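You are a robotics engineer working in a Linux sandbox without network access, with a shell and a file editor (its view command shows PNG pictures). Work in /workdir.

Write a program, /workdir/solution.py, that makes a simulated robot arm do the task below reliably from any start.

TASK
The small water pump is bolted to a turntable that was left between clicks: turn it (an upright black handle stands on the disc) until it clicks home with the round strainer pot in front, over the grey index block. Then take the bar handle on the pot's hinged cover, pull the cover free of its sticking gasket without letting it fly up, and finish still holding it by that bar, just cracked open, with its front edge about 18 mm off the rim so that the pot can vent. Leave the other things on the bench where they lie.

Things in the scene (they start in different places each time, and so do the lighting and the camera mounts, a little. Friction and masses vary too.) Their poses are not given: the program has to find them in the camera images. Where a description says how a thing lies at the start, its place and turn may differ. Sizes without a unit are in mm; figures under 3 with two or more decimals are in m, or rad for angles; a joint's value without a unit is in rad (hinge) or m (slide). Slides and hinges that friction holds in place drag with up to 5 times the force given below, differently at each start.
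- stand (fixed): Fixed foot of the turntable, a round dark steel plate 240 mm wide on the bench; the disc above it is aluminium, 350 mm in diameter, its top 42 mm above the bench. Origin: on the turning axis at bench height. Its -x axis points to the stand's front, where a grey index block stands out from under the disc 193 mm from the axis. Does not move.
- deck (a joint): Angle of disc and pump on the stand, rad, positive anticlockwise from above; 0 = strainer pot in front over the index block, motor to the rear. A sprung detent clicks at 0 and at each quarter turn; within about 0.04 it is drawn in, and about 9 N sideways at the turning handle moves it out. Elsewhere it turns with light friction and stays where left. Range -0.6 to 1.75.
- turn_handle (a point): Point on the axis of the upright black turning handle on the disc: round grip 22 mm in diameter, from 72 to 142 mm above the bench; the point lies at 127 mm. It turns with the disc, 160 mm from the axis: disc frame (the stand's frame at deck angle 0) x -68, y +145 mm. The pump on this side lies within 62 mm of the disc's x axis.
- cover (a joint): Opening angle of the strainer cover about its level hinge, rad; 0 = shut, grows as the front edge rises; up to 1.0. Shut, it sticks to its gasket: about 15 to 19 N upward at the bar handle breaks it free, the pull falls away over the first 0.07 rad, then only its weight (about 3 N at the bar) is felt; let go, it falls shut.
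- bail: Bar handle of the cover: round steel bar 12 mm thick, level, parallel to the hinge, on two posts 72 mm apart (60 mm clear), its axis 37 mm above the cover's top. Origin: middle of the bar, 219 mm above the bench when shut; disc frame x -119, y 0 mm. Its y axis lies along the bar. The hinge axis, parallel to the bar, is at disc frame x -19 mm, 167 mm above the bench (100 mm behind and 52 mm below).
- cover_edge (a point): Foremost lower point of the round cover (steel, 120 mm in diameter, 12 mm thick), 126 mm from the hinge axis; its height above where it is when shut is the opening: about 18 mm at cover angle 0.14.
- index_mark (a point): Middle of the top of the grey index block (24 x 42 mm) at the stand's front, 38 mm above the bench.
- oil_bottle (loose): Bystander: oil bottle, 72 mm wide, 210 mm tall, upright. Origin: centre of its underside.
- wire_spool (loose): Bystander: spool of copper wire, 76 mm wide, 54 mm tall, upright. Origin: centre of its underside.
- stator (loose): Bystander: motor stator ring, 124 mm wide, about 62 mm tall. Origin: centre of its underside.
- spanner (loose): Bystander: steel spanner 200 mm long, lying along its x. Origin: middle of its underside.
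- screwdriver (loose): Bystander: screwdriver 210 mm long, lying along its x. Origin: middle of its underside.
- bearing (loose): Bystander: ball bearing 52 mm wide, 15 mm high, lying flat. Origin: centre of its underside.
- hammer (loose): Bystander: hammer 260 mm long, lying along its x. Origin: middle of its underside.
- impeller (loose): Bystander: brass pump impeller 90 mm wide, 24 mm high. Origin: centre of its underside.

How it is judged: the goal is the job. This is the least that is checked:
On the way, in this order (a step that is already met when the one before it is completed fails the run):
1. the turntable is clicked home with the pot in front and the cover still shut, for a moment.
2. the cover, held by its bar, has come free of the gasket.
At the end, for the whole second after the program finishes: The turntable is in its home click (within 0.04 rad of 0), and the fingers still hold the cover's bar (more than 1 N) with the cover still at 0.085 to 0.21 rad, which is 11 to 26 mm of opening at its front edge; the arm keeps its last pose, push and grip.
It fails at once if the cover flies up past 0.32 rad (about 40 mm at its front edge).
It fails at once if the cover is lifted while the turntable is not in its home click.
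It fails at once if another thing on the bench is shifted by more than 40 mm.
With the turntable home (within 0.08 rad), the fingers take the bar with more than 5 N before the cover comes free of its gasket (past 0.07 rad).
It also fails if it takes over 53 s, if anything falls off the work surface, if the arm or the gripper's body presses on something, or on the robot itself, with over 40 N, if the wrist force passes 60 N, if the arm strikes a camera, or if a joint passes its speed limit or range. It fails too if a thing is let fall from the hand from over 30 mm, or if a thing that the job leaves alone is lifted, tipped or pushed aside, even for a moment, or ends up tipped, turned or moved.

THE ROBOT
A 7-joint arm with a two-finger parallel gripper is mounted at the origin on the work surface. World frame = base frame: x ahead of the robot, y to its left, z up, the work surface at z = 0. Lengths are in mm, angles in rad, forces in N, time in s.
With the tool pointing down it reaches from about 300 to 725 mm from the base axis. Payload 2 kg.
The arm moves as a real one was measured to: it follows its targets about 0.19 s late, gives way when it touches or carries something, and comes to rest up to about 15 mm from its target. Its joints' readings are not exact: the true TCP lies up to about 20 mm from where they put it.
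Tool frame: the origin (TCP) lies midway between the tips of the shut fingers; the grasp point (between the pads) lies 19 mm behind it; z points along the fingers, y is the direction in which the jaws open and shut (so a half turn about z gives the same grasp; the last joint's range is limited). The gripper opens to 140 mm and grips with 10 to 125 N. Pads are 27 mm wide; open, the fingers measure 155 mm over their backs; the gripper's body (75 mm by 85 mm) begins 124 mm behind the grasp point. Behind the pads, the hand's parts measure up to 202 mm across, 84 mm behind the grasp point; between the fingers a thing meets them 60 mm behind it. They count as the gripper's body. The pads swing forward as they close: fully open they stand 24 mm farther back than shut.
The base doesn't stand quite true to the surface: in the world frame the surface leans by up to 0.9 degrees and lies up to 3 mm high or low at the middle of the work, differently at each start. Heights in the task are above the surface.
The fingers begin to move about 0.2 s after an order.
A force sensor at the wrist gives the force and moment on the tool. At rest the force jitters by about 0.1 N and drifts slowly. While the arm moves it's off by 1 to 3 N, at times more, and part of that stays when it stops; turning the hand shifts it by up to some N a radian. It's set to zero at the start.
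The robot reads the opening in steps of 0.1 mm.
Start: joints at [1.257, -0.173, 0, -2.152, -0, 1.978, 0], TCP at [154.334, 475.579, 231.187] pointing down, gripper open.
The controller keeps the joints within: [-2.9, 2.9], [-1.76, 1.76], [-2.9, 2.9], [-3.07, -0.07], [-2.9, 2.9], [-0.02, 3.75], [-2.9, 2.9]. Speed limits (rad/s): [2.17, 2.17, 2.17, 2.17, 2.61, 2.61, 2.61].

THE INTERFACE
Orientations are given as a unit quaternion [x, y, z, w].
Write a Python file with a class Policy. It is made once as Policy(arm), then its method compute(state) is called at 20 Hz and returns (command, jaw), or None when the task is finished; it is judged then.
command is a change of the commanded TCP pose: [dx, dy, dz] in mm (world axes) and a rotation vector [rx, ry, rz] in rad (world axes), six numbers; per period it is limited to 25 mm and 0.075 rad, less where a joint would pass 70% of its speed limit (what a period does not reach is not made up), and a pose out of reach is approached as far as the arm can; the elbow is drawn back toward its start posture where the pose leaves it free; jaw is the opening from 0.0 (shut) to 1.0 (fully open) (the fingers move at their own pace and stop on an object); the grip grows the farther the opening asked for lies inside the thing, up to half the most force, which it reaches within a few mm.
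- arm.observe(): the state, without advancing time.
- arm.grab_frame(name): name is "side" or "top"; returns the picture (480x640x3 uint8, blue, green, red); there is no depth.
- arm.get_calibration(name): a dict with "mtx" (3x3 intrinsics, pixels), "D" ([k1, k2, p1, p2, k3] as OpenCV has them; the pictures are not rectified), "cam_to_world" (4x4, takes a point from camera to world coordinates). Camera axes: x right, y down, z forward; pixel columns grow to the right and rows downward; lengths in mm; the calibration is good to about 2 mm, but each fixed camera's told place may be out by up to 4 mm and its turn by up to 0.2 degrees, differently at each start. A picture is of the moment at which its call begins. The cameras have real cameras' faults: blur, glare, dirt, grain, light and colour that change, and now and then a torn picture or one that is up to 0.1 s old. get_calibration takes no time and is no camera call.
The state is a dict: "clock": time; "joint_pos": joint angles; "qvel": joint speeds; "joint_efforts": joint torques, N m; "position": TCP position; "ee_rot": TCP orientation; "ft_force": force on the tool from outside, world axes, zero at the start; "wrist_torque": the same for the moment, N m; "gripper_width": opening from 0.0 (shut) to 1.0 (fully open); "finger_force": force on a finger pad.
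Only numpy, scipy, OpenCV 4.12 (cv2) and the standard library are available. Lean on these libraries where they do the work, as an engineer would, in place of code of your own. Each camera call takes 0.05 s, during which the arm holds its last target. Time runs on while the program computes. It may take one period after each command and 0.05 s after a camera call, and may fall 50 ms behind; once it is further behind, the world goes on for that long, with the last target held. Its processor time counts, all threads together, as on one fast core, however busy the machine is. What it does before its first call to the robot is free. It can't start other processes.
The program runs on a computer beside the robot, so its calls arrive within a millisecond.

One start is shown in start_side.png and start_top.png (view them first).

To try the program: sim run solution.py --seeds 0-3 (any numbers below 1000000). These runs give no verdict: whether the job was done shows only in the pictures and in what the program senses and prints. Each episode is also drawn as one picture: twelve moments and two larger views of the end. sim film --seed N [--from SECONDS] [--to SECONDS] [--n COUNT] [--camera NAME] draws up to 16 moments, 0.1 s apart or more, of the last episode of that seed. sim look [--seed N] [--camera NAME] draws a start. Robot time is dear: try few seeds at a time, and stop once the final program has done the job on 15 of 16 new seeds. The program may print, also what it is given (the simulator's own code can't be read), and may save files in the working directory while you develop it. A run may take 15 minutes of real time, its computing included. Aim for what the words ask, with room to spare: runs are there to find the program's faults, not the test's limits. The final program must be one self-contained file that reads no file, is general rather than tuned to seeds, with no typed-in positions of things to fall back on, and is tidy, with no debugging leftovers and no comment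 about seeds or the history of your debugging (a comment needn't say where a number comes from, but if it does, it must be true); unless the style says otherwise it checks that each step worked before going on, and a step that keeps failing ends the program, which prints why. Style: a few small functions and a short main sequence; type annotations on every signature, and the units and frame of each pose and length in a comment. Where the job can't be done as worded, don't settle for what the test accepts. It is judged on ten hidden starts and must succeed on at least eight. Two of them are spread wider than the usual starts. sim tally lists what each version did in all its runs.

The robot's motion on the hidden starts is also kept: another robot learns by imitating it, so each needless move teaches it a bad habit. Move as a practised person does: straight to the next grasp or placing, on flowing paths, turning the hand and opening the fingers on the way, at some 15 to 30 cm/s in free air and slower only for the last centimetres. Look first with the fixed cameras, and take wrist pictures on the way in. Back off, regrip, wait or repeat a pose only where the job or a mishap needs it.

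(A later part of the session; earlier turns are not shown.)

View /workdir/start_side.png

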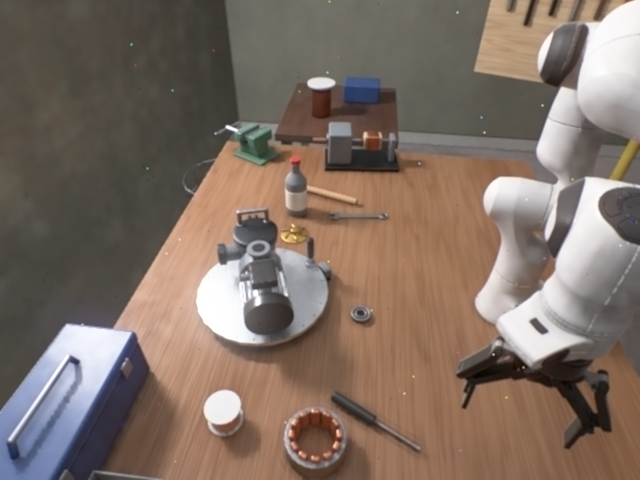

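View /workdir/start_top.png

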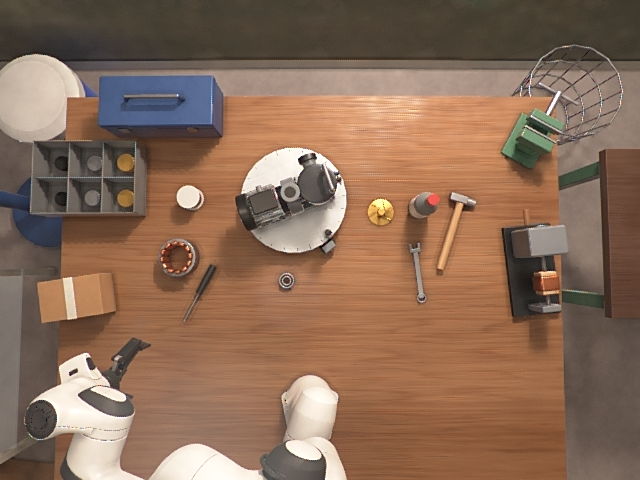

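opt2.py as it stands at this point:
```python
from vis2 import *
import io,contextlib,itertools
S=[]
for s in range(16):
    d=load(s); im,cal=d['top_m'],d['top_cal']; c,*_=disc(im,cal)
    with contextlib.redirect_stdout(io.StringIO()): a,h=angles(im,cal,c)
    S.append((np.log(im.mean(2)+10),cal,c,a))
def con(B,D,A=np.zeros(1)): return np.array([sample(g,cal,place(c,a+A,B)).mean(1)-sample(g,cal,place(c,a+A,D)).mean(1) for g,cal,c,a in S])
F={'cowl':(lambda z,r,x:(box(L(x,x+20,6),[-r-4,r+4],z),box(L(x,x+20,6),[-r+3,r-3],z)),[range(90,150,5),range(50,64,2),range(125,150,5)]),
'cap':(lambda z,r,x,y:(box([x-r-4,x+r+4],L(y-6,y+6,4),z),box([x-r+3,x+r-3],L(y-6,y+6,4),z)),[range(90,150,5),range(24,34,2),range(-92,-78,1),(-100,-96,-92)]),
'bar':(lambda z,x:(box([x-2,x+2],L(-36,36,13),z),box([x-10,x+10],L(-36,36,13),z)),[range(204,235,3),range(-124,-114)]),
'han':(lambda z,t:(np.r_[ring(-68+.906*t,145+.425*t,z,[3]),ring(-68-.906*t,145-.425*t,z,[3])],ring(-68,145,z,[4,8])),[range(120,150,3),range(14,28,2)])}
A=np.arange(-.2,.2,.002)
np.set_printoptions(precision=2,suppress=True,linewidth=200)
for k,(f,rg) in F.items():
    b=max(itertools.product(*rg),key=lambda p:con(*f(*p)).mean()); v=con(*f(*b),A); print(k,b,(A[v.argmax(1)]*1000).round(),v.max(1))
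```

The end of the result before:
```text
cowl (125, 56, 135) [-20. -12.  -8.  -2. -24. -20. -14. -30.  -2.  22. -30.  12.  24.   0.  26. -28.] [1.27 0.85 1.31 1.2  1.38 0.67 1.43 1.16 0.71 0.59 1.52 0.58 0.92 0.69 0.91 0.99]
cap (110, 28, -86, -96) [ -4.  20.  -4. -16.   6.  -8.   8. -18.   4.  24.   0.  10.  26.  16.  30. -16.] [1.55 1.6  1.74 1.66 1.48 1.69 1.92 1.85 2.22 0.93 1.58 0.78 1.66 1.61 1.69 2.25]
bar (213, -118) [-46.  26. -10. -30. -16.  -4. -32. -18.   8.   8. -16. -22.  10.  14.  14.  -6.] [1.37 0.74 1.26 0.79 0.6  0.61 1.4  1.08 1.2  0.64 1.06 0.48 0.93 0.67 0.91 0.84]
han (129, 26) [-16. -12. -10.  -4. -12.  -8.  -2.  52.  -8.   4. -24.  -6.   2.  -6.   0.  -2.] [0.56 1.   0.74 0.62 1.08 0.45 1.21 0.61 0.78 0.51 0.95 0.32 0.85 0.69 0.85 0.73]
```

```bash
cd /workdir; sed -i '/^for k,(f,rg)/,$d' opt2.py; cat >> opt2.py <<'E'
pk=lambda v:A[cv2.GaussianBlur(v,(0,1),3).argmax(1)]*1000
H=con(ring(-68,145,140,[16]),ring(-68,145,140,[4,8])); ref=pk(H); print(ref,H.max(1))
for k,ps in(('cowl',[(z,56,140) for z in range(95,130,5)]),('cap',[(z,28,-86,-96) for z in range(85,120,5)]),('bar',[(z,-119) for z in range(213,228,3)])):
    for p in ps: v=con(*F[k][0](*p),A); e=pk(v)-ref; print(k,p,e.mean().round(1),e.std().round(1),v.max(1).mean())
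E
python3 opt2.py
```

```text
[-200. -200. -200. -200. -200. -200. -200. -200. -200. -200. -200. -200. -200. -200. -200. -200.] [0.39 0.69 0.54 0.38 0.64 0.29 1.07 0.51 0.63 0.42 0.59 0.34 0.65 0.51 0.68 0.49]
cowl (95, 56, 140) 173.8 10.3 0.90772873
cowl (100, 56, 140) 176.5 10.9 0.9463281
cowl (105, 56, 140) 180.0 11.6 0.9670038
cowl (110, 56, 140) 183.1 13.2 0.9771186
cowl (115, 56, 140) 186.3 14.8 0.9779774
cowl (120, 56, 140) 189.5 15.9 0.96990174
cowl (125, 56, 140) 192.6 17.7 0.9537487
cap (85, 28, -86, -96) 225.9 13.9 1.466754
cap (90, 28, -86, -96) 221.0 13.8 1.5092125
cap (95, 28, -86, -96) 216.9 14.2 1.5534815
cap (100, 28, -86, -96) 212.4 14.2 1.5926669
cap (105, 28, -86, -96) 208.1 14.4 1.624073
cap (110, 28, -86, -96) 203.6 15.2 1.6391913
cap (115, 28, -86, -96) 198.3 15.7 1.6384344
bar (213, -119) 191.8 18.5 0.8847416
bar (216, -119) 193.6 16.6 0.89334995
bar (219, -119) 192.3 17.0 0.89755034
bar (222, -119) 193.0 16.1 0.89780253
bar (225, -119) 191.3 15.1 0.893312
```

```bash
cd /workdir; sed -i 's/ring(-68,145,140,\[4,8\])); ref/ring(-68,145,140,[4,8]),A); ref/' opt2.py; cat >> opt2.py <<'E'
bx=lambda z,y:(box(L(62,120,8),[-y-3,y+3],z),box(L(62,120,8),[-y+2,y-2],z))
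for z in range(165,205,5):
  for y in(26,28,30): v=con(*bx(z,y),A); e=pk(v)-ref; print('box',z,y,e.mean().round(1),e.std().round(1),v.max(1).mean())
E
python3 opt2.py
```

```text
[  0.  -8.  -4.  16. -12. -16.  -2.   6.  -2.   4. -14.  -2.   2.  -4.  -4. -10.] [0.39 0.72 0.56 0.42 0.69 0.31 1.07 0.53 0.64 0.43 0.63 0.35 0.65 0.52 0.68 0.51]
cowl (95, 56, 140) -23.1 10.7 0.90772873
cowl (100, 56, 140) -20.4 10.9 0.9463281
cowl (105, 56, 140) -16.9 11.1 0.9670038
cowl (110, 56, 140) -13.8 12.3 0.9771186
cowl (115, 56, 140) -10.6 13.6 0.9779774
cowl (120, 56, 140) -7.4 14.4 0.96990174
cowl (125, 56, 140) -4.3 16.3 0.9537487
cap (85, 28, -86, -96) 29.0 17.6 1.466754
cap (90, 28, -86, -96) 24.1 17.4 1.5092125
cap (95, 28, -86, -96) 20.0 17.6 1.5534815
cap (100, 28, -86, -96) 15.5 17.3 1.5926669
cap (105, 28, -86, -96) 11.3 17.4 1.624073
cap (110, 28, -86, -96) 6.8 17.5 1.6391913
cap (115, 28, -86, -96) 1.4 17.8 1.6384344
bar (213, -119) -5.1 21.4 0.8847416
bar (216, -119) -3.3 19.9 0.89334995
bar (219, -119) -4.6 20.4 0.89755034
bar (222, -119) -3.9 17.7 0.89780253
bar (225, -119) -5.6 17.0 0.893312
box 165 26 7.4 15.3 0.30569598
box 165 28 -7.5 27.3 0.34856918
box 165 30 -33.6 22.7 0.45758197
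box 170 26 4.4 38.5 0.30794916
box 170 28 -9.3 17.0 0.3531242
box 170 30 -29.4 21.6 0.46623826
box 175 26 10.1 38.0 0.30638844
box 175 28 -4.5 16.6 0.3499917
box 175 30 -24.5 20.9 0.4649198
box 180 26 24.3 16.0 0.2998535
box 180 28 -0.8 17.9 0.34120023
box 180 30 -18.9 22.0 0.4600956
box 185 26 24.4 31.3 0.2902809
box 185 28 2.8 21.1 0.33202553
box 185 30 -12.8 24.3 0.44859734
box 190 26 29.4 31.7 0.2862715
box 190 28 3.4 35.7 0.3319568
box 190 30 -5.8 29.0 0.44657287
box 195 26 34.4 33.0 0.28491825
box 195 28 12.0 27.1 0.33014676
box 195 30 0.5 29.9 0.4489901
box 200 26 43.3 35.4 0.2772946
box 200 28 17.3 29.4 0.325822
box 200 30 4.5 32.1 0.44244596
```

```bash
cd /workdir; cat > solution.py <<'E'
"""Click the pump's turntable home, then crack the strainer cover open and hold it.

Lengths are in mm, angles in rad, forces in N, times in s. Frames:
  world  the robot's base frame, z up;
  disc   origin on the turning axis at bench height, x from the pot to the motor;
  stand  the disc frame when the turntable is home;
  tool   origin at the TCP, z along the fingers, y along the jaws' travel.
A heading is the angle of a frame's x axis about the world's z axis.
"""
from collections.abc import Generator
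from dataclasses import dataclass
from typing import Any

import cv2
import numpy as np
from numpy.typing import ArrayLike
from scipy.interpolate import BSpline
from scipy.ndimage import gaussian_filter1d
from scipy.optimize import least_squares
from scipy.spatial.transform import Rotation

cv2.setNumThreads(1)

Array = np.ndarray
Order = tuple[Array, float]  # change of the TCP's target (world, mm and rad), jaw 0..1
Steps = Generator[Order, None, Any]

PERIOD = 0.05  # s
TRIES = 3
JAW_SPAN = 140.0  # mm, fully open
PAD_DEPTH = 19.0  # mm from the TCP back to the grasp point
FREE_SPEED = 310.0  # mm/s at the fastest point of a free move
TURN_SPEED = 150.0  # mm/s at the fastest point of the handle's arc
TRAVEL_Z = 255.0  # mm, world: TCP height that clears the pump and the bottle
BUMP_FORCE = 14.0  # N upward that ends a free move

DISC_RADIUS, DISC_Z = 175.0, 42.0  # mm, disc frame
HANDLE = np.array([-68.0, 145.0, 122.0])  # mm, disc frame: where the turning handle is held
BAR = np.array([-119.0, 0.0, 219.0])  # mm, disc frame: middle of the shut cover's bar
HINGE = np.array([-19.0, 0.0, 167.0])  # mm, disc frame
HANDLE_YAW = float(np.arctan2(-HANDLE[1], -HANDLE[0]))  # rad, disc frame: jaws along the arc
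BAR_YAW = -np.pi / 2  # rad, disc frame: jaws across the bar
CLICK = 0.04  # rad within which the detent draws the disc in
VENT = 0.14  # rad of cover angle: 18 mm at its front edge
SHIFTS = (0.0, 10.0, -10.0)  # mm along tool x for the successive tries at a grasp

# One fully open finger as flat bars: (y0, z0, y1, z1, thickness, width); mm, tool frame.
FINGER = ((73.8, -24, 73.8, -81, 7.5, 27), (77, -59, 82, -100, 6, 17),
          (80, -113, 85, -115, 20, 30), (77, -98, 20, -152, 7, 27), (95, -96, 66, -156, 11, 23))


class StepFailed(Exception):
    """A step did not work, and the program cannot go on."""


# ---------------------------------------------------------------- geometry

def turned(points: ArrayLike, angle: ArrayLike) -> Array:
    """Points (..., 3; mm) turned about z by an angle (rad) that broadcasts against them."""
    x, y, z = np.moveaxis(np.asarray(points, float), -1, 0)
    c, s = np.cos(angle), np.sin(angle)
    return np.stack(np.broadcast_arrays(c * x - s * y, s * x + c * y, z), -1)


def wrapped(angle: float) -> float:
    """The same angle (rad) between -pi and pi."""
    return (angle + np.pi) % (2 * np.pi) - np.pi


def grid(xs: ArrayLike, ys: ArrayLike, zs: ArrayLike) -> Array:
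    """All combinations of the coordinates, as points (n, 3; mm)."""
    return np.stack(np.meshgrid(xs, ys, zs, indexing="ij"), -1).reshape(-1, 3).astype(float)


def rings(centre: ArrayLike, radii: ArrayLike, count: int = 16) -> Array:
    """Points (count * len(radii), 3; mm) on level circles about a centre, spoke by spoke."""
    angles = np.linspace(0, 2 * np.pi, count, endpoint=False)
    return (turned(grid(radii, 0, 0), angles[:, None]) + centre).reshape(-1, 3)


def eased(length: float, speed: float) -> Array:
    """Share of a way (mm) done after each period, from rest to rest, at a top speed (mm/s)."""
    t = np.linspace(0, 1, max(round(1.5 * length / speed / PERIOD), 8) + 1)[1:]
    return t * t * (3 - 2 * t)


def bar_travel(cover: float) -> Array:
    """Displacement of the bar (mm, disc frame) from shut to a cover angle (rad)."""
    return Rotation.from_euler("y", cover).apply(BAR - HINGE) - (BAR - HINGE)


def cover_angle(rise: float) -> float:
    """Cover angle (rad) at which the bar has risen by the given height (mm)."""
    ahead, _, above = np.abs(BAR - HINGE)
    return float(np.arcsin(min((above + rise) / np.hypot(ahead, above), 1)) - np.arctan2(above, ahead))


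# ---------------------------------------------------------------- vision

# A landmark is a pair of point sets (n, 3; mm): where it looks light and where it looks dark.
Landmark = tuple[Array, Array]
PUMP_BODY = (  # disc frame
    grid(range(-20, 121, 20), (-100, -80, 80, 100), DISC_Z),
    np.r_[rings((-80, 0, 182), (10, 25)), grid(range(70, 121, 10), range(-20, 21, 10), 180)])
PUMP_DETAILS = (  # disc frame: fan cowl, inlet cap, bar, top of the turning handle
    (grid(range(140, 161, 4), (-60, 60), 115), grid(range(140, 161, 4), (-53, 53), 115)),
    (grid((-118, -54), range(-102, -89, 4), 110), grid((-111, -61), range(-102, -89, 4), 110)),
    (grid((-121, -117), range(-36, 37, 6), 222), grid((-129, -109), range(-36, 37, 6), 222)),
    (rings((*HANDLE[:2], 140), (16,)), rings((*HANDLE[:2], 140), (4, 8))))
INDEX_BLOCK = (  # stand frame
    grid(range(-202, -183, 3), range(-18, 19, 3), 38),
    grid(range(-202, -183, 3), (-28, -26, -24, 24, 26, 28), 38))


class View:
    """A still from a fixed camera: the median of three pictures, against grain and tears."""

    def __init__(self, arm: Any, name: str) -> None:
        self.calibration = arm.get_calibration(name)
        a, b, c = (arm.grab_frame(name) for _ in range(3))
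        median = np.clip(c, np.minimum(a, b), np.maximum(a, b))
        self.blue, green, self.red = cv2.split(median.astype(np.float32) + 10)
        self.light = np.log(self.blue + green + self.red)
        self.warmth = np.log(self.red / self.blue)  # high on wood, near zero on grey

    def pixels(self, points: Array) -> Array:
        """Pixel column and row of points (..., 3; mm, world)."""
        pose, matrix = self.calibration["cam_to_world"], self.calibration["mtx"]
        k1, k2, p1, p2, k3 = self.calibration["D"]
        local = (points - pose[:3, 3]) @ pose[:3, :3]
        x, y = local[..., 0] / local[..., 2], local[..., 1] / local[..., 2]
        # Written out because cv2.projectPoints also builds a large Jacobian for every point.
        r2 = x * x + y * y
        radial = 1 + r2 * (k1 + r2 * (k2 + r2 * k3))
        bent = np.stack([x * radial + 2 * p1 * x * y + p2 * (r2 + 2 * x * x),
                         y * radial + 2 * p2 * x * y + p1 * (r2 + 2 * y * y)], -1)
        return (bent * np.diag(matrix)[:2] + matrix[:2, 2]).astype(np.float32)

    def sample(self, channel: Array, points: Array) -> Array:
        """Values of one of this view's channels at points (rows, columns, 3; mm, world)."""
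        return cv2.remap(channel, self.pixels(points), None, cv2.INTER_LINEAR,
                         borderMode=cv2.BORDER_REPLICATE)

    def contrast(self, channel: Array, mark: Landmark, axis: Array, headings: Array) -> Array:
        """How well a landmark shows at each heading (rad) about the axis (mm, world)."""
        light, dark = (self.sample(channel, axis + turned(p, headings[:, None])).mean(1) for p in mark)
        return light - dark


def find_axis(top: View) -> Array:
    """Foot of the turning axis (mm, world): a grey circle on the wood, then a fit to its rim."""
    xs, ys = np.arange(200, 1000, 5), np.arange(-600, 600, 5)  # mm, world: the bench
    wood = top.sample(top.warmth, grid(xs, ys, DISC_Z).reshape(len(xs), len(ys), 3))
    wood = np.clip(wood / np.median(wood), 0, 1)
    beyond = 5 * np.hypot(*np.mgrid[-41:42, -41:42]) - DISC_RADIUS  # mm outside the rim
    inside, outside = beyond < -5, (beyond > 5) & (beyond < 30)
    score = cv2.filter2D(wood, -1, outside / outside.sum() - inside / inside.sum())
    centre = grid(xs, ys, DISC_Z)[score.argmax()]
    for _ in range(2):
        spokes = rings(centre, DISC_RADIUS + np.arange(-15, 15, 0.5), 180).reshape(180, -1, 3)
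        blue = cv2.GaussianBlur(top.sample(top.blue, spokes), (0, 0), sigmaX=3, sigmaY=0.7)
        rim = spokes[np.arange(180), np.gradient(blue, axis=1).argmin(1), :2]
        fit = least_squares(lambda q: np.hypot(*(rim - q[:2]).T) - q[2],
                            [*centre[:2], DISC_RADIUS], loss="cauchy")
        centre[:2] = fit.x[:2]
    if abs(fit.x[2] - DISC_RADIUS) > 6 or np.mean(np.abs(fit.fun) < 2) < 0.4:
        raise StepFailed("the disc's rim is not to be seen")
    return centre * (1, 1, 0)


def find_heading(top: View, axis: Array, guess: float | None = None) -> float:
    """Heading of the disc (rad, world); near a guess it is found with the arm overhead too."""
    if guess is None:
        headings = np.arange(-np.pi, np.pi, 0.02)
        score = sum(top.contrast(top.light, m, axis, headings) for m in (PUMP_BODY, *PUMP_DETAILS))
        guess = headings[score.argmax()]
    headings = guess + np.arange(-0.2, 0.2, 0.002)
    score = sum(np.tanh(top.contrast(top.light, m, axis, headings)).clip(0) for m in PUMP_DETAILS)
    return float(headings[gaussian_filter1d(score, 6).argmax()])


def find_home(top: View, side: View, axis: Array, heading: float) -> float:
    """Heading of the stand (rad, world): the grey block, sought within the deck's range."""
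    headings = heading - np.arange(-0.65, 1.8, 0.004)
    edges = top.contrast(np.log(top.blue), INDEX_BLOCK, axis, headings)
    grey = sum(view.contrast(-view.warmth, INDEX_BLOCK, axis, headings) for view in (top, side))
    score = gaussian_filter1d(edges + grey, 2)
    if score.max() < 0.2:
        raise StepFailed("the index block is not to be seen")
    return float(headings[score.argmax()])


def finger_outline(view: View, tcp: Array, attitude: Rotation) -> Array:
    """Picture (0..1) of the open fingers' silhouette for a TCP pose (mm, world)."""
    fine = np.zeros(np.multiply(view.red.shape, 3), np.uint8)
    for y0, z0, y1, z1, thickness, width in FINGER:
        box = grid((-width / 2, width / 2), (0, np.hypot(y1 - y0, z1 - z0)), (-thickness / 2, thickness / 2))
        box = Rotation.from_euler("x", np.arctan2(z1 - z0, y1 - y0)).apply(box) + (0, y0, z0)
        for mirror in (1, -1):
            corners = 3 * view.pixels(tcp + attitude.apply(box * (1, mirror, 1)))
            cv2.fillConvexPoly(fine, cv2.convexHull(np.rint(16 * corners).astype(np.int32)), 255, shift=4)
    return cv2.GaussianBlur(fine, (0, 0), 2.5)[::3, ::3]


def find_reading_error(views: tuple[View, ...], state: dict[str, Any]) -> Array:
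    """Seen minus reported place of the open fingers (mm, world); zero if they do not show."""
    reach = np.arange(-21, 22, 1.5)  # mm
    errors = grid(reach, reach, reach).reshape(len(reach), -1, 3)
    attitude = Rotation.from_quat(state["ee_rot"])
    middle = state["position"] + attitude.apply((0, 0, -70))  # mm, world: amid the fingers
    margin = 30  # pixels
    score = np.zeros(errors.shape[:2])
    for view in views:
        outline = finger_outline(view, state["position"], attitude)
        x, y, w, h = cv2.boundingRect(outline)
        black, wood = np.percentile(view.red[y:y + h, x:x + w], (8, 55))
        dark = np.pad(np.clip((wood - view.red) / (wood - black + 1), 0, 1), margin, "edge")
        seen, model = (np.dstack(np.gradient(picture)).astype(np.float32) for picture in
                       (dark[y:y + h + 2 * margin, x:x + w + 2 * margin], outline[y:y + h, x:x + w] / 255))
        match = cv2.matchTemplate(seen, model, cv2.TM_CCORR) / np.sum(model ** 2)
        score += cv2.remap(match, view.pixels(middle + errors) - view.pixels(middle) + margin,
                           None, cv2.INTER_CUBIC)
    if score.max() < 0.2 * len(views):
        print("The fingers do not show clearly: going by the joints' readings.")
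        return np.zeros(3)
    return errors.reshape(-1, 3)[score.argmax()]


@dataclass
class Turntable:
    """What is known of the turntable."""

    axis: Array  # mm, world: foot of the turning axis
    home: float  # rad, world: heading of the stand
    heading: float  # rad, world: heading of the disc when last seen

    def tcp_at(self, point: Array, heading: float) -> Array:
        """TCP (mm, world) that has the pads on a point (mm, disc frame) at a disc heading (rad)."""
        return self.axis + turned(point, heading) - (0, 0, PAD_DEPTH)

    def bearing(self, point: Array) -> float:
        """Direction (rad, world) from the axis to a point (mm, world)."""
        return float(np.arctan2(point[1] - self.axis[1], point[0] - self.axis[0]))

    def look(self, arm: Any, guess: float) -> None:
        """Measure the disc's heading anew, near a guess (rad, world)."""
        self.heading = find_heading(View(arm, "top"), self.axis, guess)

    def is_home(self) -> bool:
        return abs(self.heading - self.home) < CLICK


# ---------------------------------------------------------------- motion

class Hand:
    """The gripper, pointing down, steered in the world as the cameras see it."""

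    def __init__(self, arm: Any) -> None:
        self.arm = arm
        self.state = arm.observe()
        x_axis = Rotation.from_quat(self.state["ee_rot"]).apply((1, 0, 0))
        self.yaw = float(np.arctan2(x_axis[1], x_axis[0]))  # rad, world: commanded tool heading
        self.target = np.array(self.state["position"])  # mm, world: commanded TCP
        self.goal = self.target.copy()  # mm, world: where the TCP is meant to be
        self.error = np.zeros(3)  # mm: true minus reported TCP, in axes that turn with joint 1
        self.opening = JAW_SPAN  # mm, commanded

    def tcp(self) -> Array:
        """Best estimate of the true TCP (mm, world)."""
        return self.state["position"] + turned(self.error, self.state["joint_pos"][0])

    def holds(self, thickness: float) -> bool:
        """Whether the fingers press on something of about this thickness (mm)."""
        width = self.state["gripper_width"] * JAW_SPAN
        return self.state["finger_force"] > 10 and abs(width - thickness) < 6

    def step(self, goal: Array, yaw: float, trim: ArrayLike = 0.0) -> Order:
        """Order that moves the goal (mm, rad; world) and adds a lasting trim (mm) to the target."""
        shift = goal - self.goal + trim
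        command = np.r_[shift, 0.0, 0.0, yaw - self.yaw]
        self.target, self.goal, self.yaw = self.target + shift, goal, yaw
        return command, self.opening / JAW_SPAN

    def wait(self, duration: float) -> Steps:
        """Keep the target for a time (s)."""
        for _ in range(round(duration / PERIOD)):
            yield self.step(self.goal, self.yaw)

    def glide(self, corners: list[Array], yaw: float) -> Steps:
        """Move round the corners (TCP; mm, world) to the last of them, turning to a heading (rad).

        What friction holds back is trimmed out on the way. Returns False if the fingers hit something.
        """
        points = np.array([self.goal, *corners])
        knots = np.r_[0, 0, np.linspace(0, 1, len(points) - 1), 1, 1]
        path = BSpline(knots, points, 2)(np.linspace(0, 1, 200))
        way = np.r_[0, np.cumsum(np.linalg.norm(np.diff(path, axis=0), axis=1))]
        first_yaw, goals, due = self.yaw, [self.goal] * 3, self.goal
        for share in eased(way[-1], FREE_SPEED):
            goals.append(np.array([np.interp(share * way[-1], way, column) for column in path.T]))
            due = due + 0.35 * (goals[-4] - due)  # mm, world: where the lagging arm should be now
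            gain = 0.12 / (1 + ((goals[-1] - due) / 12) ** 2)
            yield self.step(goals[-1], first_yaw + (yaw - first_yaw) * min(share / 0.9, 1),
                            gain * np.clip(due - self.tcp(), -8, 8))
            if self.state["ft_force"][2] > BUMP_FORCE and goals[-1][2] < goals[-2][2]:
                return False
        return True

    def grasp(self, thickness: float) -> Steps:
        """Close on a thing of this thickness (mm) as the arm arrives; returns whether it is held."""
        for _ in range(20):
            miss = self.goal - self.tcp()
            if np.linalg.norm(miss) < 4:
                break
            yield self.step(self.goal, self.yaw, 0.1 * np.clip(miss, -8, 8))
        self.opening = max(thickness - 12, 0.0)
        for _ in range(18):
            yield self.step(self.goal, self.yaw)
            if self.state["finger_force"] > 30:
                break
        yield from self.wait(0.1)
        return self.holds(thickness)

    def release(self, opening: float) -> Steps:
        """Set the fingers to an opening (mm), waiting only if they have something to let go of."""
        self.opening = opening
        if self.state["finger_force"] > 1:
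            yield from self.wait(0.2)


# ---------------------------------------------------------------- the job

def survey(hand: Hand) -> Turntable:
    """Find the turntable, and the hand itself, with the fixed cameras."""
    for _ in range(TRIES):
        top, side = View(hand.arm, "top"), View(hand.arm, "side")
        try:
            axis = find_axis(top)
            heading = find_heading(top, axis)
            table = Turntable(axis, find_home(top, side, axis, heading), heading)
        except StepFailed as reason:
            print(f"Poor view: {reason}.")
            continue
        hand.error = turned(find_reading_error((top, side), hand.state), -hand.state["joint_pos"][0])
        hand.goal = hand.tcp()
        return table
    raise StepFailed("the turntable was not found")


def take(hand: Hand, table: Turntable, name: str, point: Array, yaw: float, thickness: float) -> Steps:
    """Grip a part from above: its point (mm) and the tool heading (rad) are in the disc frame."""
    for shift in SHIFTS:
        yield from hand.release(thickness + 50)
        goal = table.tcp_at(point + turned((shift, 0, 0), yaw), table.heading)
        corners = [np.r_[goal[:2], TRAVEL_Z], goal + (0, 0, 25), goal]
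        if np.linalg.norm((hand.goal - table.axis)[:2]) < DISC_RADIUS + 20:
            corners = [np.r_[hand.goal[:2], z] for z in (hand.goal[2] + 20, TRAVEL_Z + 10)] + corners
        arrived = yield from hand.glide(corners, table.heading + yaw)
        held = arrived and (yield from hand.grasp(thickness))
        if held:
            return
        print(f"Missed the {name}.")
        table.look(hand.arm, table.heading)
    raise StepFailed(f"the {name} could not be gripped")


def swing(hand: Hand, table: Turntable) -> Steps:
    """Carry the held handle along its arc and ease it over the detent's lip; then look."""
    start, yaw, bearing = hand.goal - table.axis, hand.yaw, table.bearing(hand.tcp())
    sweep = table.home - table.heading  # rad
    onward = np.sign(sweep)

    def order(angle: float) -> Order:
        return hand.step(table.axis + turned(start, angle), yaw + angle)

    def swept() -> float:
        return wrapped(table.bearing(hand.tcp()) - bearing)

    # The arm is soft, so its target has to creep on past home until the disc drops in.
    creep = onward * 0.01  # rad per period
    shares = eased(abs(sweep) * np.hypot(*HANDLE[:2]), TURN_SPEED)
    angles = np.cumsum(creep * shares)
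    angles += (sweep - angles[-1]) * shares
    for angle in np.r_[angles, sweep + creep * np.arange(1, 31)]:
        yield order(angle)
        if onward * (sweep - swept()) < CLICK:
            break
    for relaxed in np.linspace(angle, sweep + onward * 0.01, 5)[1:]:
        yield order(relaxed)
    table.look(hand.arm, table.heading + swept())


def turn_home(hand: Hand, table: Turntable) -> Steps:
    """Turn the disc by its held handle until it is seen in the home click."""
    table.look(hand.arm, table.heading)
    for _ in range(TRIES):
        yield from swing(hand, table)
        print(f"Turned to {table.heading - table.home:+.3f} rad from home.")
        if table.is_home():
            return
    raise StepFailed("the turntable does not click home")


def crack_cover(hand: Hand, table: Turntable) -> Steps:
    """Pull the held bar until the gasket gives, take the pull back, and settle at the vent angle."""
    chord = turned(bar_travel(VENT), table.heading)  # mm, world
    along = chord / np.linalg.norm(chord)
    shut = hand.state["position"].copy()  # mm, world, as reported
    slack = hand.goal + shut - hand.target  # mm, world: the goal at which the arm pulls with no force
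    holding = np.linalg.norm(chord) + 8  # mm of lead that carry the free cover at the vent angle

    def opened() -> float:
        return cover_angle(hand.state["position"][2] - shut[2])

    def order(lead: float) -> Order:
        return hand.step(slack + lead * along, hand.yaw)

    lead, pull, widest = 0.0, 0.0, 0.0  # mm along the chord, N, rad
    while opened() < 0.02:
        pull = max(pull, -hand.state["ft_force"][2])
        if pull > 35 or lead > 90 or not hand.holds(12):
            raise StepFailed(f"the cover does not come free at {pull:.0f} N")
        lead += 2.0 if pull < 9 else 0.7
        yield order(lead)
    wound = lead
    for _ in range(20):
        lead = max(np.interp(opened(), (0.01, 0.07), (wound, holding)), lead - 20)
        yield order(lead)
        if lead <= holding:
            break
    recent = []
    for _ in range(120):
        recent = [*recent[-5:], opened()]
        widest = max(widest, opened())
        if len(recent) == 6 and np.ptp(recent) < 0.004 and abs(opened() - VENT) < 0.015:
            break
        coming = opened() + 5 * (opened() - recent[-2:][0]) if len(recent) > 1 else VENT  # rad
        if abs(coming - VENT) > 0.008:
            lead += np.clip(25 * (VENT - coming), -1.0, 1.0)
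        yield order(lead)
    print(f"Cover freed at {pull:.0f} N, at most {widest:.3f} rad open, "
          f"now {opened():.3f} rad with {-hand.state['ft_force'][2]:.1f} N on the bar.")
    if not hand.holds(12) or abs(opened() - VENT) > 0.04:
        raise StepFailed("the cover is not held at the vent angle")


def job(hand: Hand) -> Steps:
    """The main sequence."""
    table = survey(hand)
    print(f"The turntable stands {table.heading - table.home:+.2f} rad from home.")
    yield from take(hand, table, "turning handle", HANDLE, HANDLE_YAW, 22)
    yield from turn_home(hand, table)
    yield from take(hand, table, "cover's bar", BAR, BAR_YAW, 12)
    yield from crack_cover(hand, table)


class Policy:
    """Runs the job one control period at a time."""

    def __init__(self, arm: Any) -> None:
        self.hand = Hand(arm)
        self.steps = job(self.hand)

    def compute(self, state: dict[str, Any]) -> Order | None:
        self.hand.state = state
        try:
            return next(self.steps, None)
        except StepFailed as reason:
            print(f"Stopped: {reason}.")
            return None
E
cat > off.py <<'E'
import solution as S,pickle,time,numpy as np
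class A:
    def __init__(s,d): s.d=d; s.i=0
    def observe(s): return s.d['state']
    def get_calibration(s,n): return s.d[n+'_cal']
    def grab_frame(s,n): s.i+=1; return s.d[n][s.i%3]
for k in range(16):
    a=A(pickle.load(open(f'data/{k}.pkl','rb'))); h=S.Hand(a); t=time.time(); T=S.survey(h); t=time.time()-t
    top,side=S.View(a,'top'),S.View(a,'side'); H=T.heading-np.arange(-.65,1.8,.004); far=abs(H-T.home)>.15
    e=top.contrast(np.log(top.blue),S.INDEX_BLOCK,T.axis,H); g=[v.contrast(-v.warmth,S.INDEX_BLOCK,T.axis,H) for v in(top,side)]
    print(k,T.axis.round(1),'%.3f %.3f'%(T.heading,T.home),h.error.round(1),'%.2fs'%t,['%.2f/%.2f'%(x[~far].max(),x[far].max()) for x in(e,*g,e+sum(g))])
E
python3 off.py
cat > tail.txt <<'E'

import pickle,os,time
_P=Policy
class Spy:
    def __init__(s,a): s.a=a; s.fr=[]; s.observe=a.observe; s.get_calibration=a.get_calibration; s.t=0
    def grab_frame(s,n): f=s.a.grab_frame(n); s.fr.append((s.t,n,f)); return f
_look=Turntable.look
def look(s,arm,g): _look(s,arm,g); print('  look t=%.2f seen-guess %.3f'%(arm.t,s.heading-g)); arm.table=s
Turntable.look=look
_cc=crack_cover
def crack_cover(h,t):
    h.arm.tc=h.arm.t; print('  bar grasp miss (disc)',turned(h.tcp()-h.goal,-t.heading).round(1),'err',h.error.round(1),t.axis.round(),round(t.home,2)); View(h.arm,'side'); yield from _cc(h,t)
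class Policy(_P):
    def __init__(s,arm): s.spy=Spy(arm); super().__init__(s.spy); s.log=[]; s.n=0
    def compute(s,st):
        s.spy.t=st['clock']; h=s.hand; r=super().compute(st); s.log.append(dict(st,goal=h.goal,target=h.target,tcp=h.tcp(),yaw=h.yaw))
        if r is None:
            s.n+=1
            if s.n<20: return h.step(h.goal,h.yaw)
            View(s.spy,'side'); View(s.spy,'top'); t=s.spy.table
            pickle.dump(dict(log=s.log,fr=s.spy.fr,tc=getattr(s.spy,'tc',99),geo=(t.axis,t.home,t.heading),cal={n:s.spy.get_calibration(n) for n in('top','side')}),open('/workdir/data/r.pkl','wb'))
        return r
E
cat > go.sh <<'E'
cat solution.py tail.txt $EXTRA > dbg.py
for s in "$@"; do sim run dbg.py --seeds $s | grep -v '^1 run'; mv data/r.pkl data/r$s.pkl; done
E
cat > tr.py <<'E'
import pickle,sys,numpy as np,solution as S
np.set_printoptions(precision=1,suppress=True,linewidth=200,floatmode='fixed',sign=' ')
d=pickle.load(open(f'data/r{sys.argv[1]}.pkl','rb')); c,h,_=d['geo']; t0,t1,k=map(float,sys.argv[2:5])
for l in [l for l in d['log'] if t0<=l['clock']<=t1][::int(k)]:
    p=S.turned(l['tcp']-c,-h); T=lambda v:S.turned(v,-h)
    print('%.2f'%l['clock'],p,'g',T(l['goal']-l['tcp']),'e',T(l['target']-l['position']),'F',T(l['ft_force']),'a %.3f w %.1f f %.0f'%(S.wrapped(np.arctan2(p[1],p[0])-2.009),l['gripper_width']*140,l['finger_force']))
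E
```

```text
0 [649.7 -88.7   0. ] 0.502 -0.440 [-0.9  2.9  0. ] 0.09s ['0.31/0.09', '0.13/0.05', '0.19/0.08', '0.61/0.15']
1 [630.3  40.2   0. ] 0.986 0.452 [-2.4  2.4 -3. ] 0.07s ['0.99/0.11', '0.49/0.02', '0.15/0.19', '1.62/0.24']
2 [652.5 -79.5   0. ] 0.684 -0.282 [-1.4 -0.5 -9. ] 0.07s ['1.74/0.25', '0.93/0.15', '0.19/0.19', '2.86/0.29']
3 [666.6 -72.3   0. ] 1.016 0.238 [-6.1  4.3 -7.5] 0.06s ['1.11/0.19', '0.56/0.06', '0.16/0.21', '1.80/0.18']
4 [627.8 -39.2   0. ] 0.380 -0.570 [-5.7  2.9 -6. ] 0.06s ['1.46/0.24', '0.65/0.04', '0.26/0.13', '2.36/0.17']
5 [634.1  58.    0. ] 0.884 -0.338 [-4.2  3.4 -3. ] 0.06s ['0.55/0.11', '0.22/0.04', '0.20/0.13', '0.94/0.11']
6 [694.9  56.    0. ] 1.104 -0.274 [ -7.1   7.2 -10.5] 0.06s ['1.37/0.20', '0.73/0.07', '0.24/0.22', '2.30/0.17']
7 [654.8 128.2   0. ] 0.434 -0.396 [-8.   5.3 -9. ] 0.06s ['1.57/0.44', '0.59/0.06', '0.17/0.10', '2.33/0.47']
8 [616.3 185.4   0. ] 1.338 0.420 [-5.7  2.9  0. ] 0.05s ['1.07/0.33', '0.55/0.08', '0.13/0.14', '1.73/0.33']
9 [ 701.2 -132.3    0. ] 0.996 0.374 [-0.5  1.4 -6. ] 0.06s ['0.49/0.10', '0.22/0.06', '0.10/0.11', '0.77/0.18']
10 [660.1 -87.8   0. ] 0.476 -0.154 [-3.3  5.2 -6. ] 0.06s ['1.34/0.21', '0.69/0.04', '0.13/0.11', '2.16/0.21']
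11 [684.9  43.9   0. ] 0.780 -0.338 [-8.5  2.  -6. ] 0.07s ['0.40/0.06', '0.24/0.02', '0.21/0.16', '0.81/0.22']
12 [689.9  11.6   0. ] 1.112 -0.186 [-2.8  3.8 -3. ] 0.06s ['1.24/0.07', '0.55/0.05', '0.14/0.14', '1.91/0.19']
13 [697.3  90.3   0. ] 1.368 0.214 [-2.8  3.8  1.5] 0.06s ['0.90/0.07', '0.37/0.05', '0.16/0.15', '1.42/0.19']
14 [655.2 100.7   0. ] 1.868 0.686 [-4.2  3.4 -4.5] 0.06s ['1.14/0.21', '0.42/0.04', '0.17/0.17', '1.73/0.20']
15 [641.  37.   0.] 0.682 -0.060 [-2.3  7.1 -4.5] 0.06s ['0.87/0.18', '0.47/0.03', '0.18/0.16', '1.51/0.11']
```

```bash
cd /workdir; bash go.sh 0 6; python3 tr.py 6 3 30 2
```

```text
seed 0: ran (16.45 s)
  peaks (forces smoothed over 0.04 s; joint_speed as a share of its limit): {'wrist_N': 15.23, 'joint_speed': 0.38}
  printed:
    The turntable stands +0.94 rad from home.
      look t=4.30 seen-guess -0.006
      look t=6.45 seen-guess 0.034
    Turned to +0.003 rad from home.
      bar grasp miss (disc) [5.1 0.7 0.5] err [-0.9  2.9  0. ] [650. -89.   0.] -0.44
    Cover freed at 14 N, at most 0.139 rad open, now 0.139 rad with 11.2 N on the bar.
seed 0 drawn, picture: /workdir/pics/film_18_0.png
seed 6: ran (16.0 s)
  peaks (forces smoothed over 0.04 s; joint_speed as a share of its limit): {'wrist_N': 14.0, 'joint_speed': 0.47}
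  printed:
    The turntable stands +1.38 rad from home.
      look t=4.20 seen-guess 0.002
      look t=7.20 seen-guess 0.008
    Turned to -0.006 rad from home.
      bar grasp miss (disc) [ 2.8  2.  -8.5] err [ -7.1   7.2 -10.5] [695.  56.   0.] -0.27
    Cover freed at 13 N, at most 0.131 rad open, now 0.131 rad with 10.9 N on the bar.
seed 6 drawn, picture: /workdir/pics/film_19_6.png
3.00 [-163.1  -41.5  192.7] g [  7.8   2.6 -47.2] e [  6.3   8.5 -48.8] F [ 2.4 -3.2 -0.3] a 1.382 w 71.9 f 0
3.10 [-156.8  -42.3  173.4] g [  1.4   3.3 -42.5] e [ -0.2  10.6 -44.2] F [ 2.7 -1.2  0.2] a 1.396 w 71.9 f 0
3.20 [-154.7  -39.5  153.8] g [ -0.6   0.6 -34.8] e [ -2.6   8.5 -36.5] F [ 2.5 -0.7  0.8] a 1.383 w 71.9 f 0
3.30 [-155.0  -36.4  136.4] g [ -0.4  -2.5 -26.2] e [ -2.6   5.2 -27.8] F [ 1.8 -1.5 -0.7] a 1.364 w 71.9 f 0
3.40 [-155.8  -34.7  122.5] g [  0.4  -4.2 -17.7] e [ -1.8   2.7 -19.2] F [ 1.4 -1.1 -0.1] a 1.352 w 71.9 f 0
3.50 [-156.3  -34.7  112.5] g [ 1.0 -4.2 -9.5] e [ -1.1   1.8 -10.7] F [ 2.1 -1.4 -0.9] a 1.351 w 71.9 f 0
3.60 [-156.5  -35.9  106.4] g [ 1.2 -3.1 -3.4] e [-0.7  2.4 -5.5] F [ 1.8 -1.8 -0.6] a 1.358 w 71.9 f 0
3.70 [-156.4  -37.2  103.7] g [ 1.0 -1.7 -0.7] e [-0.8  3.9 -2.8] F [ 1.6 -1.9 -0.5] a 1.366 w 71.9 f 0
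3.80 [-156.0  -38.0  103.3] g [ 0.6 -1.0 -0.3] e [-1.2  4.7 -2.4] F [ 1.7 -1.8  0.1] a 1.371 w 71.9 f 0
3.90 [-155.6  -38.1  103.2] g [ 0.3 -0.9 -0.2] e [-1.5  4.9 -2.3] F [ 1.9 -1.9 -0.3] a 1.373 w 62.0 f 0
4.00 [-155.7  -37.7  103.1] g [ 0.3 -1.2 -0.1] e [-1.5  4.7 -2.2] F [ 1.8 -1.8 -0.1] a 1.370 w 37.1 f 0
4.10 [-156.3  -35.1  103.5] g [ 1.0 -3.8 -0.5] e [-0.8  2.2 -2.6] F [ 0.0 -2.0  6.3] a 1.354 w 19.4 f 63
4.20 [-156.3  -35.0  103.5] g [ 0.9 -3.7 -0.5] e [-0.9  2.4 -2.6] F [ 0.7 -1.8  3.0] a 1.353 w 19.4 f 63
4.45 [-156.3  -34.8  103.5] g [ 0.4 -1.7 -0.5] e [-1.4  4.5 -2.6] F [ 0.7 -2.1  3.2] a 1.352 w 19.4 f 63
4.55 [-156.3  -34.7  103.5] g [-0.5  2.3 -0.5] e [-2.3  8.6 -2.6] F [ 0.8 -3.1  3.5] a 1.351 w 19.4 f 63
4.65 [-156.4  -34.5  103.5] g [-1.6  8.1 -0.5] e [-3.3 14.5 -2.6] F [ 1.6 -4.8  3.9] a 1.350 w 19.4 f 63
4.75 [-156.5  -34.1  103.5] g [-2.6 15.5 -0.5] e [-4.3 21.9 -2.6] F [ 2.7 -6.3  3.8] a 1.347 w 19.4 f 63
4.85 [-157.1  -31.3  103.5] g [-2.8 21.9 -0.5] e [-4.5 28.4 -2.7] F [ 4.3 -5.6  1.0] a 1.329 w 19.4 f 63
4.95 [-158.3  -24.8  103.6] g [-1.8 26.0 -0.6] e [-3.6 32.5 -2.7] F [ 4.9 -5.1 -0.2] a 1.288 w 19.4 f 62
5.05 [-159.6  -15.9  103.7] g [-0.1 28.9 -0.7] e [-1.8 35.4 -2.8] F [ 5.3 -5.3  0.0] a 1.232 w 19.4 f 62
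5.15 [-160.4   -5.9  103.7] g [ 2.3 31.5 -0.7] e [ 0.6 38.0 -2.8] F [ 4.8 -4.9 -0.0] a 1.170 w 19.4 f 63
5.25 [-160.6    5.1  103.8] g [ 5.2 33.6 -0.8] e [ 3.5 40.1 -2.9] F [ 2.7 -5.6  0.0] a 1.101 w 19.4 f 63
5.35 [-160.0   17.2  103.9] g [ 8.5 34.9 -0.9] e [ 6.8 41.3 -3.0] F [ 3.2 -5.3  0.8] a 1.025 w 19.4 f 62
5.45 [-158.4   30.0  104.0] g [12.2 35.3 -1.0] e [10.4 41.6 -3.1] F [ 3.2 -5.4  1.3] a 0.945 w 19.4 f 63
5.55 [-155.8   42.7  104.1] g [16.0 35.5 -1.1] e [14.2 41.7 -3.2] F [ 2.2 -5.9  2.9] a 0.865 w 19.4 f 63
5.65 [-152.1   55.6  104.2] g [19.8 34.7 -1.2] e [18.1 40.8 -3.3] F [ 1.2 -4.6  1.3] a 0.782 w 19.4 f 62
5.75 [-147.1   68.7  104.2] g [23.2 32.7 -1.2] e [21.4 38.7 -3.4] F [ 0.1 -5.2  1.2] a 0.695 w 19.4 f 62
5.85 [-141.0   81.5  104.3] g [26.0 30.0 -1.3] e [24.2 35.9 -3.4] F [ 0.1 -5.6  0.6] a 0.608 w 19.4 f 62
5.95 [-133.8   93.6  104.4] g [28.0 26.7 -1.4] e [26.2 32.5 -3.5] F [ 0.4 -4.3  1.4] a 0.522 w 19.4 f 62
6.05 [-125.8  104.7  104.5] g [29.1 22.9 -1.5] e [27.2 28.7 -3.6] F [ 0.0 -5.0  1.3] a 0.439 w 19.4 f 62
6.15 [-117.3  114.7  104.5] g [29.1 18.9 -1.5] e [27.3 24.7 -3.6] F [-0.6 -4.8  0.4] a 0.358 w 19.4 f 62
6.25 [-108.6  123.5  104.6] g [28.0 14.9 -1.6] e [26.2 20.7 -3.7] F [-0.9 -4.3  2.1] a 0.283 w 19.4 f 62
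6.35 [-100.0  131.0  104.6] g [25.8 10.9 -1.6] e [23.9 16.7 -3.7] F [-1.0 -4.5  1.4] a 0.214 w 19.4 f 62
6.45 [-91.9 137.1 104.6] g [22.4  7.2 -1.6] e [20.6 13.0 -3.8] F [-0.9 -5.5  0.8] a 0.152 w 19.4 f 63
6.55 [-84.7 141.9 104.7] g [18.4  3.9 -1.7] e [16.6  9.7 -3.8] F [-0.7 -6.0  1.7] a 0.100 w 19.4 f 63
6.65 [-78.8 145.4 104.7] g [15.4  1.7 -1.7] e [13.6  7.4 -3.8] F [-1.7 -5.6  1.2] a 0.058 w 19.4 f 63
6.75 [-77.6 146.0 104.7] g [17.2  2.4 -1.7] e [15.4  8.1 -3.8] F [-5.8 -8.0  2.0] a 0.050 w 19.6 f 63
6.85 [-76.6 146.5 104.7] g [19.2  3.0 -1.7] e [17.4  8.8 -3.8] F [-6.0 -8.0  1.4] a 0.043 w 19.6 f 64
6.95 [-72.5 148.7 104.7] g [18.1  1.9 -1.7] e [16.3  7.7 -3.8] F [-3.1 -5.5  0.8] a 0.015 w 19.4 f 63
7.05 [-65.8 152.0 104.7] g [ 5.5 -3.6 -1.7] e [ 3.6  2.2 -3.8] F [ 1.2 -2.4 -0.3] a -0.029 w 19.4 f 62
7.15 [-64.0 152.9 104.7] g [-2.3 -7.1 -1.7] e [-4.1 -1.3 -3.8] F [-3.6 -7.1  2.8] a -0.042 w 19.4 f 63
7.40 [-64.2 153.2 104.6] g [-2.1 -7.4 -1.6] e [-3.9 -1.5 -3.7] F [-3.4 -7.9  3.9] a -0.042 w 19.4 f 63
7.50 [-64.2 153.3 104.6] g [-2.1 -7.5 -1.6] e [-3.8 -1.5 -3.7] F [-3.4 -8.2  3.6] a -0.042 w 19.4 f 63
7.60 [-64.8 153.3 103.8] g [-1.5 -7.5  3.0] e [-3.7 -3.3  0.6] F [ 1.6 -3.8 -0.1] a -0.038 w 29.4 f 0
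7.70 [-66.0 153.4 102.6] g [-0.3 -7.6 14.7] e [-2.6 -5.2 12.3] F [ 0.1 -4.2 -0.0] a -0.032 w 54.4 f 0
7.80 [-65.8 153.2 102.9] g [-0.5 -7.4 30.8] e [-2.9 -6.8 28.5] F [ 0.2 -4.2 -0.4] a -0.033 w 62.0 f 0
7.90 [-64.2 152.5 106.5] g [-2.1 -6.7 48.4] e [-4.9 -7.7 46.4] F [ 0.5 -4.3 -0.9] a -0.040 w 62.0 f 0
8.00 [-63.7 150.7 117.0] g [-2.5 -4.9 63.0] e [-5.9 -7.1 61.1] F [ 0.8 -4.5 -2.2] a -0.038 w 62.0 f 0
8.10 [-64.6 148.8 136.0] g [-2.0 -3.8 72.0] e [-5.9 -6.9 70.2] F [ 0.1 -5.9 -1.8] a -0.029 w 62.0 f 0
8.20 [-66.1 147.4 161.9] g [ -3.8 -11.5  74.3] e [ -7.8 -14.9  72.5] F [ 0.3 -4.8 -0.7] a -0.017 w 62.0 f 0
8.30 [-68.3 145.6 191.6] g [ -9.8 -32.2  63.3] e [-13.7 -35.7  61.6] F [-0.1 -4.8 -1.0] a 0.000 w 62.0 f 0
8.40 [-70.6 140.1 221.2] g [-17.9 -55.3  39.1] e [-21.7 -58.8  37.5] F [-0.3 -2.3  0.4] a 0.028 w 62.0 f 0
8.50 [-71.9 126.4 245.2] g [-26.8 -69.7  13.4] e [-30.7 -73.2  11.7] F [-0.7 -2.5  1.6] a 0.079 w 62.0 f 0
8.60 [-73.6 103.3 259.6] g [-34.6 -72.7  -4.5] e [-38.7 -76.2  -7.4] F [-0.7 -3.4  2.1] a 0.181 w 62.0 f 0
8.70 [-81.6  72.4 263.2] g [-34.8 -64.6 -14.8] e [-39.0 -67.9 -19.2] F [-0.1 -4.8  2.9] a 0.407 w 62.0 f 0
8.80 [-90.2  42.3 260.0] g [-28.8 -41.5 -29.3] e [-33.3 -44.7 -34.2] F [ 0.5 -5.0  0.4] a 0.694 w 62.0 f 0
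8.90 [-98.8  16.9 251.5] g [-20.2 -16.2 -37.3] e [-25.4 -19.0 -42.3] F [-1.1 -6.6  1.2] a 0.963 w 62.0 f 0
9.00 [-106.9    2.3  237.3] g [-12.1  -1.5 -33.6] e [-19.0  -3.4 -38.7] F [-0.4 -5.7  1.8] a 1.111 w 62.0 f 0
9.10 [-113.8   -2.1  219.3] g [ -5.2   2.9 -19.3] e [-13.3   2.4 -24.4] F [-1.0 -5.1 -0.3] a 1.151 w 62.0 f 0
9.20 [-119.5   -1.3  202.7] g [ 0.5  2.1 -2.7] e [-7.7  1.9 -8.6] F [-0.2 -5.2 -0.1] a 1.144 w 62.0 f 0
9.30 [-124.3    0.8  192.8] g [ 5.3 -0.1  7.2] e [-3.0 -0.2  1.4] F [-0.2 -4.1 -0.8] a 1.126 w 62.0 f 0
9.40 [-126.4    2.7  189.6] g [ 7.4 -1.9 10.4] e [-0.8 -2.1  4.5] F [-0.4 -4.3 -0.7] a 1.112 w 62.0 f 0
9.50 [-126.7    3.6  190.1] g [ 7.7 -2.8  9.9] e [-0.6 -3.0  4.0] F [-0.6 -4.5 -0.4] a 1.104 w 39.7 f 0
9.60 [-118.1    3.7  191.4] g [-0.9 -3.0  8.6] e [-9.1 -3.1  2.8] F [ 9.6 -3.1 -8.1] a 1.101 w 14.8 f 5
9.70 [-116.1    2.6  191.5] g [-2.9 -1.8  8.5] e [-11.1  -1.9   2.6] F [ 3.6 -2.4 -4.3] a 1.110 w 9.4 f 62
9.95 [-116.2    2.8  191.4] g [ 10.3   0.0   9.3] e [ 2.1 -0.0  3.5] F [ 3.8 -3.9 -1.0] a 1.109 w 9.4 f 62
10.05 [-115.9    2.8  191.6] g [12.1 -0.0 12.6] e [ 3.9 -0.0  6.8] F [-0.2 -3.9 -0.5] a 1.108 w 9.4 f 62
10.15 [-115.8    2.9  191.6] g [14.1 -0.1 16.0] e [ 5.9 -0.1 10.1] F [-1.3 -4.3 -2.1] a 1.108 w 9.4 f 62
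10.25 [-115.7    2.9  191.7] g [16.1 -0.1 19.3] e [ 7.9 -0.1 13.4] F [-1.6 -4.1 -3.8] a 1.108 w 9.4 f 62
10.35 [-115.7    2.9  191.7] g [18.2 -0.1 22.7] e [10.0 -0.0 16.8] F [-2.2 -3.9 -5.6] a 1.108 w 9.4 f 61
10.45 [-115.7    2.8  191.8] g [20.3 -0.1 26.0] e [ 12.1   0.1  20.2] F [-2.7 -3.8 -7.0] a 1.108 w 9.4 f 61
10.55 [-115.8    2.8  191.9] g [22.4 -0.0 29.4] e [ 14.3   0.1  23.5] F [-3.2 -3.6 -8.5] a 1.109 w 9.4 f 61
10.65 [-115.8    2.7  191.9] g [ 23.2   0.0  30.5] e [ 15.0   0.2  24.6] F [ -3.8  -4.0 -10.1] a 1.109 w 9.4 f 61
10.75 [-115.8    2.7  191.9] g [ 24.0   0.0  31.7] e [ 15.8   0.3  25.8] F [ -4.6  -4.1 -10.8] a 1.110 w 9.4 f 61
10.85 [-115.9    2.7  191.9] g [ 24.7   0.1  32.8] e [ 16.6   0.3  27.0] F [ -4.9  -4.0 -11.1] a 1.110 w 9.4 f 61
10.95 [-115.9    2.6  192.0] g [ 25.5   0.1  34.0] e [ 17.4   0.4  28.2] F [ -5.4  -4.0 -11.7] a 1.110 w 9.4 f 61
11.05 [-115.9    2.7  192.0] g [ 26.2   0.0  35.2] e [ 18.1   0.4  29.4] F [ -5.6  -4.0 -12.3] a 1.110 w 9.4 f 61
11.15 [-115.9    2.7  192.0] g [ 27.0   0.0  36.4] e [ 18.9   0.4  30.5] F [ -5.5  -3.9 -13.0] a 1.110 w 9.4 f 61
11.25 [-115.8    2.7  192.2] g [ 27.6   0.0  37.4] e [ 19.5   0.4  31.5] F [ -5.7  -4.1 -12.7] a 1.110 w 9.4 f 61
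11.35 [-115.1    2.7  193.7] g [ 25.8   0.0  34.0] e [ 17.6   0.4  28.2] F [ -5.3  -4.1 -10.6] a 1.109 w 9.4 f 61
11.45 [-112.8    2.7  197.8] g [ 18.1   0.0  21.0] e [ 10.0   0.5  15.2] F [-4.1 -4.5 -6.8] a 1.108 w 9.4 f 61
11.55 [-110.9    2.8  200.9] g [15.4 -0.0 16.7] e [  7.3   0.5  10.9] F [-3.9 -4.4 -5.3] a 1.108 w 9.4 f 61
11.65 [-111.5    2.8  200.2] g [17.0 -0.1 19.1] e [  8.9   0.5  13.2] F [-1.3 -4.5 -6.7] a 1.108 w 9.4 f 61
11.75 [-111.6    2.8  199.9] g [18.2 -0.1 21.1] e [ 10.1   0.4  15.2] F [-2.2 -4.8 -6.3] a 1.107 w 9.4 f 61
11.85 [-111.6    2.9  199.9] g [19.2 -0.1 22.8] e [ 11.2   0.4  16.9] F [-2.2 -4.7 -5.9] a 1.107 w 9.4 f 61
11.95 [-111.6    2.9  199.9] g [20.3 -0.2 24.5] e [ 12.2   0.4  18.7] F [-2.4 -4.7 -5.7] a 1.107 w 9.4 f 61
12.05 [-111.6    2.9  199.9] g [21.3 -0.2 26.2] e [ 13.2   0.4  20.3] F [-2.8 -4.5 -6.4] a 1.107 w 9.4 f 61
12.15 [-111.5    2.9  200.0] g [22.3 -0.2 27.8] e [ 14.2   0.4  22.0] F [-3.0 -4.6 -7.3] a 1.106 w 9.4 f 61
12.25 [-111.4    3.0  200.1] g [23.2 -0.3 29.5] e [ 15.2   0.4  23.6] F [-3.5 -4.8 -7.8] a 1.106 w 9.4 f 61
12.35 [-111.1    3.0  200.6] g [23.8 -0.3 30.4] e [ 15.8   0.3  24.6] F [-2.7 -4.7 -8.5] a 1.106 w 9.4 f 61
12.45 [-110.6    3.0  201.4] g [23.8 -0.3 30.4] e [ 15.8   0.4  24.6] F [-2.8 -4.2 -9.6] a 1.105 w 9.4 f 61
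12.55 [-110.3    3.0  201.9] g [24.0 -0.3 30.8] e [ 16.0   0.4  25.0] F [-2.8 -4.3 -9.6] a 1.105 w 9.4 f 61
12.65 [-110.2    3.0  202.1] g [24.6 -0.3 31.6] e [ 16.5   0.4  25.8] F [-3.0 -4.5 -9.7] a 1.105 w 9.4 f 61
12.75 [-110.0    3.0  202.5] g [24.8 -0.3 32.0] e [ 16.8   0.4  26.1] F [ -3.2  -4.5 -10.2] a 1.105 w 9.4 f 61
12.85 [-109.7    3.0  203.0] g [24.7 -0.3 31.9] e [ 16.7   0.4  26.0] F [ -3.3  -4.5 -10.5] a 1.105 w 9.4 f 61
12.95 [-109.5    3.0  203.3] g [24.8 -0.3 32.0] e [ 16.8   0.4  26.2] F [ -3.1  -4.3 -10.5] a 1.105 w 9.4 f 61
13.05 [-109.4    3.0  203.5] g [25.0 -0.3 32.4] e [ 17.0   0.4  26.5] F [ -3.0  -4.3 -10.8] a 1.105 w 9.4 f 61
13.15 [-109.3    3.0  203.6] g [25.2 -0.3 32.6] e [ 17.2   0.4  26.7] F [ -3.1  -4.2 -10.8] a 1.105 w 9.4 f 61
13.25 [-109.1    3.0  203.9] g [25.0 -0.3 32.4] e [ 17.0   0.5  26.5] F [ -3.2  -4.5 -11.1] a 1.105 w 9.4 f 61
13.35 [-109.0    3.0  204.0] g [24.9 -0.3 32.2] e [ 16.9   0.5  26.4] F [ -3.1  -4.5 -11.0] a 1.105 w 9.4 f 61
13.45 [-109.0    3.0  204.1] g [25.0 -0.4 32.4] e [ 17.0   0.5  26.5] F [ -3.2  -4.6 -10.9] a 1.105 w 9.4 f 61
13.55 [-109.0    3.0  204.1] g [25.0 -0.4 32.3] e [ 17.0   0.5  26.5] F [ -3.3  -4.6 -11.0] a 1.105 w 9.4 f 61
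13.65 [-109.0    3.1  204.1] g [25.0 -0.4 32.3] e [ 17.0   0.5  26.4] F [ -3.1  -4.6 -10.9] a 1.105 w 9.4 f 61
13.75 [-109.0    3.1  204.1] g [24.9 -0.4 32.3] e [ 17.0   0.4  26.4] F [ -3.1  -4.6 -10.8] a 1.104 w 9.4 f 61
13.85 [-109.0    3.1  204.1] g [24.9 -0.4 32.3] e [ 17.0   0.4  26.4] F [ -3.2  -4.6 -10.9] a 1.104 w 9.4 f 61
13.95 [-108.9    3.1  204.2] g [24.9 -0.4 32.3] e [ 17.0   0.4  26.4] F [ -3.3  -4.7 -10.9] a 1.104 w 9.4 f 61
14.05 [-108.9    3.1  204.2] g [24.9 -0.5 32.3] e [ 17.0   0.4  26.4] F [ -3.2  -4.7 -10.9] a 1.104 w 9.4 f 61
14.15 [-108.9    3.1  204.2] g [24.9 -0.5 32.2] e [ 17.0   0.4  26.4] F [ -3.1  -4.7 -10.8] a 1.104 w 9.4 f 61
14.25 [-108.9    3.1  204.2] g [24.9 -0.5 32.2] e [ 17.0   0.4  26.4] F [ -3.1  -4.8 -10.8] a 1.104 w 9.4 f 61
14.35 [-108.9    3.2  204.2] g [24.9 -0.5 32.2] e [ 17.0   0.4  26.4] F [ -3.1  -4.8 -10.8] a 1.104 w 9.4 f 61
```

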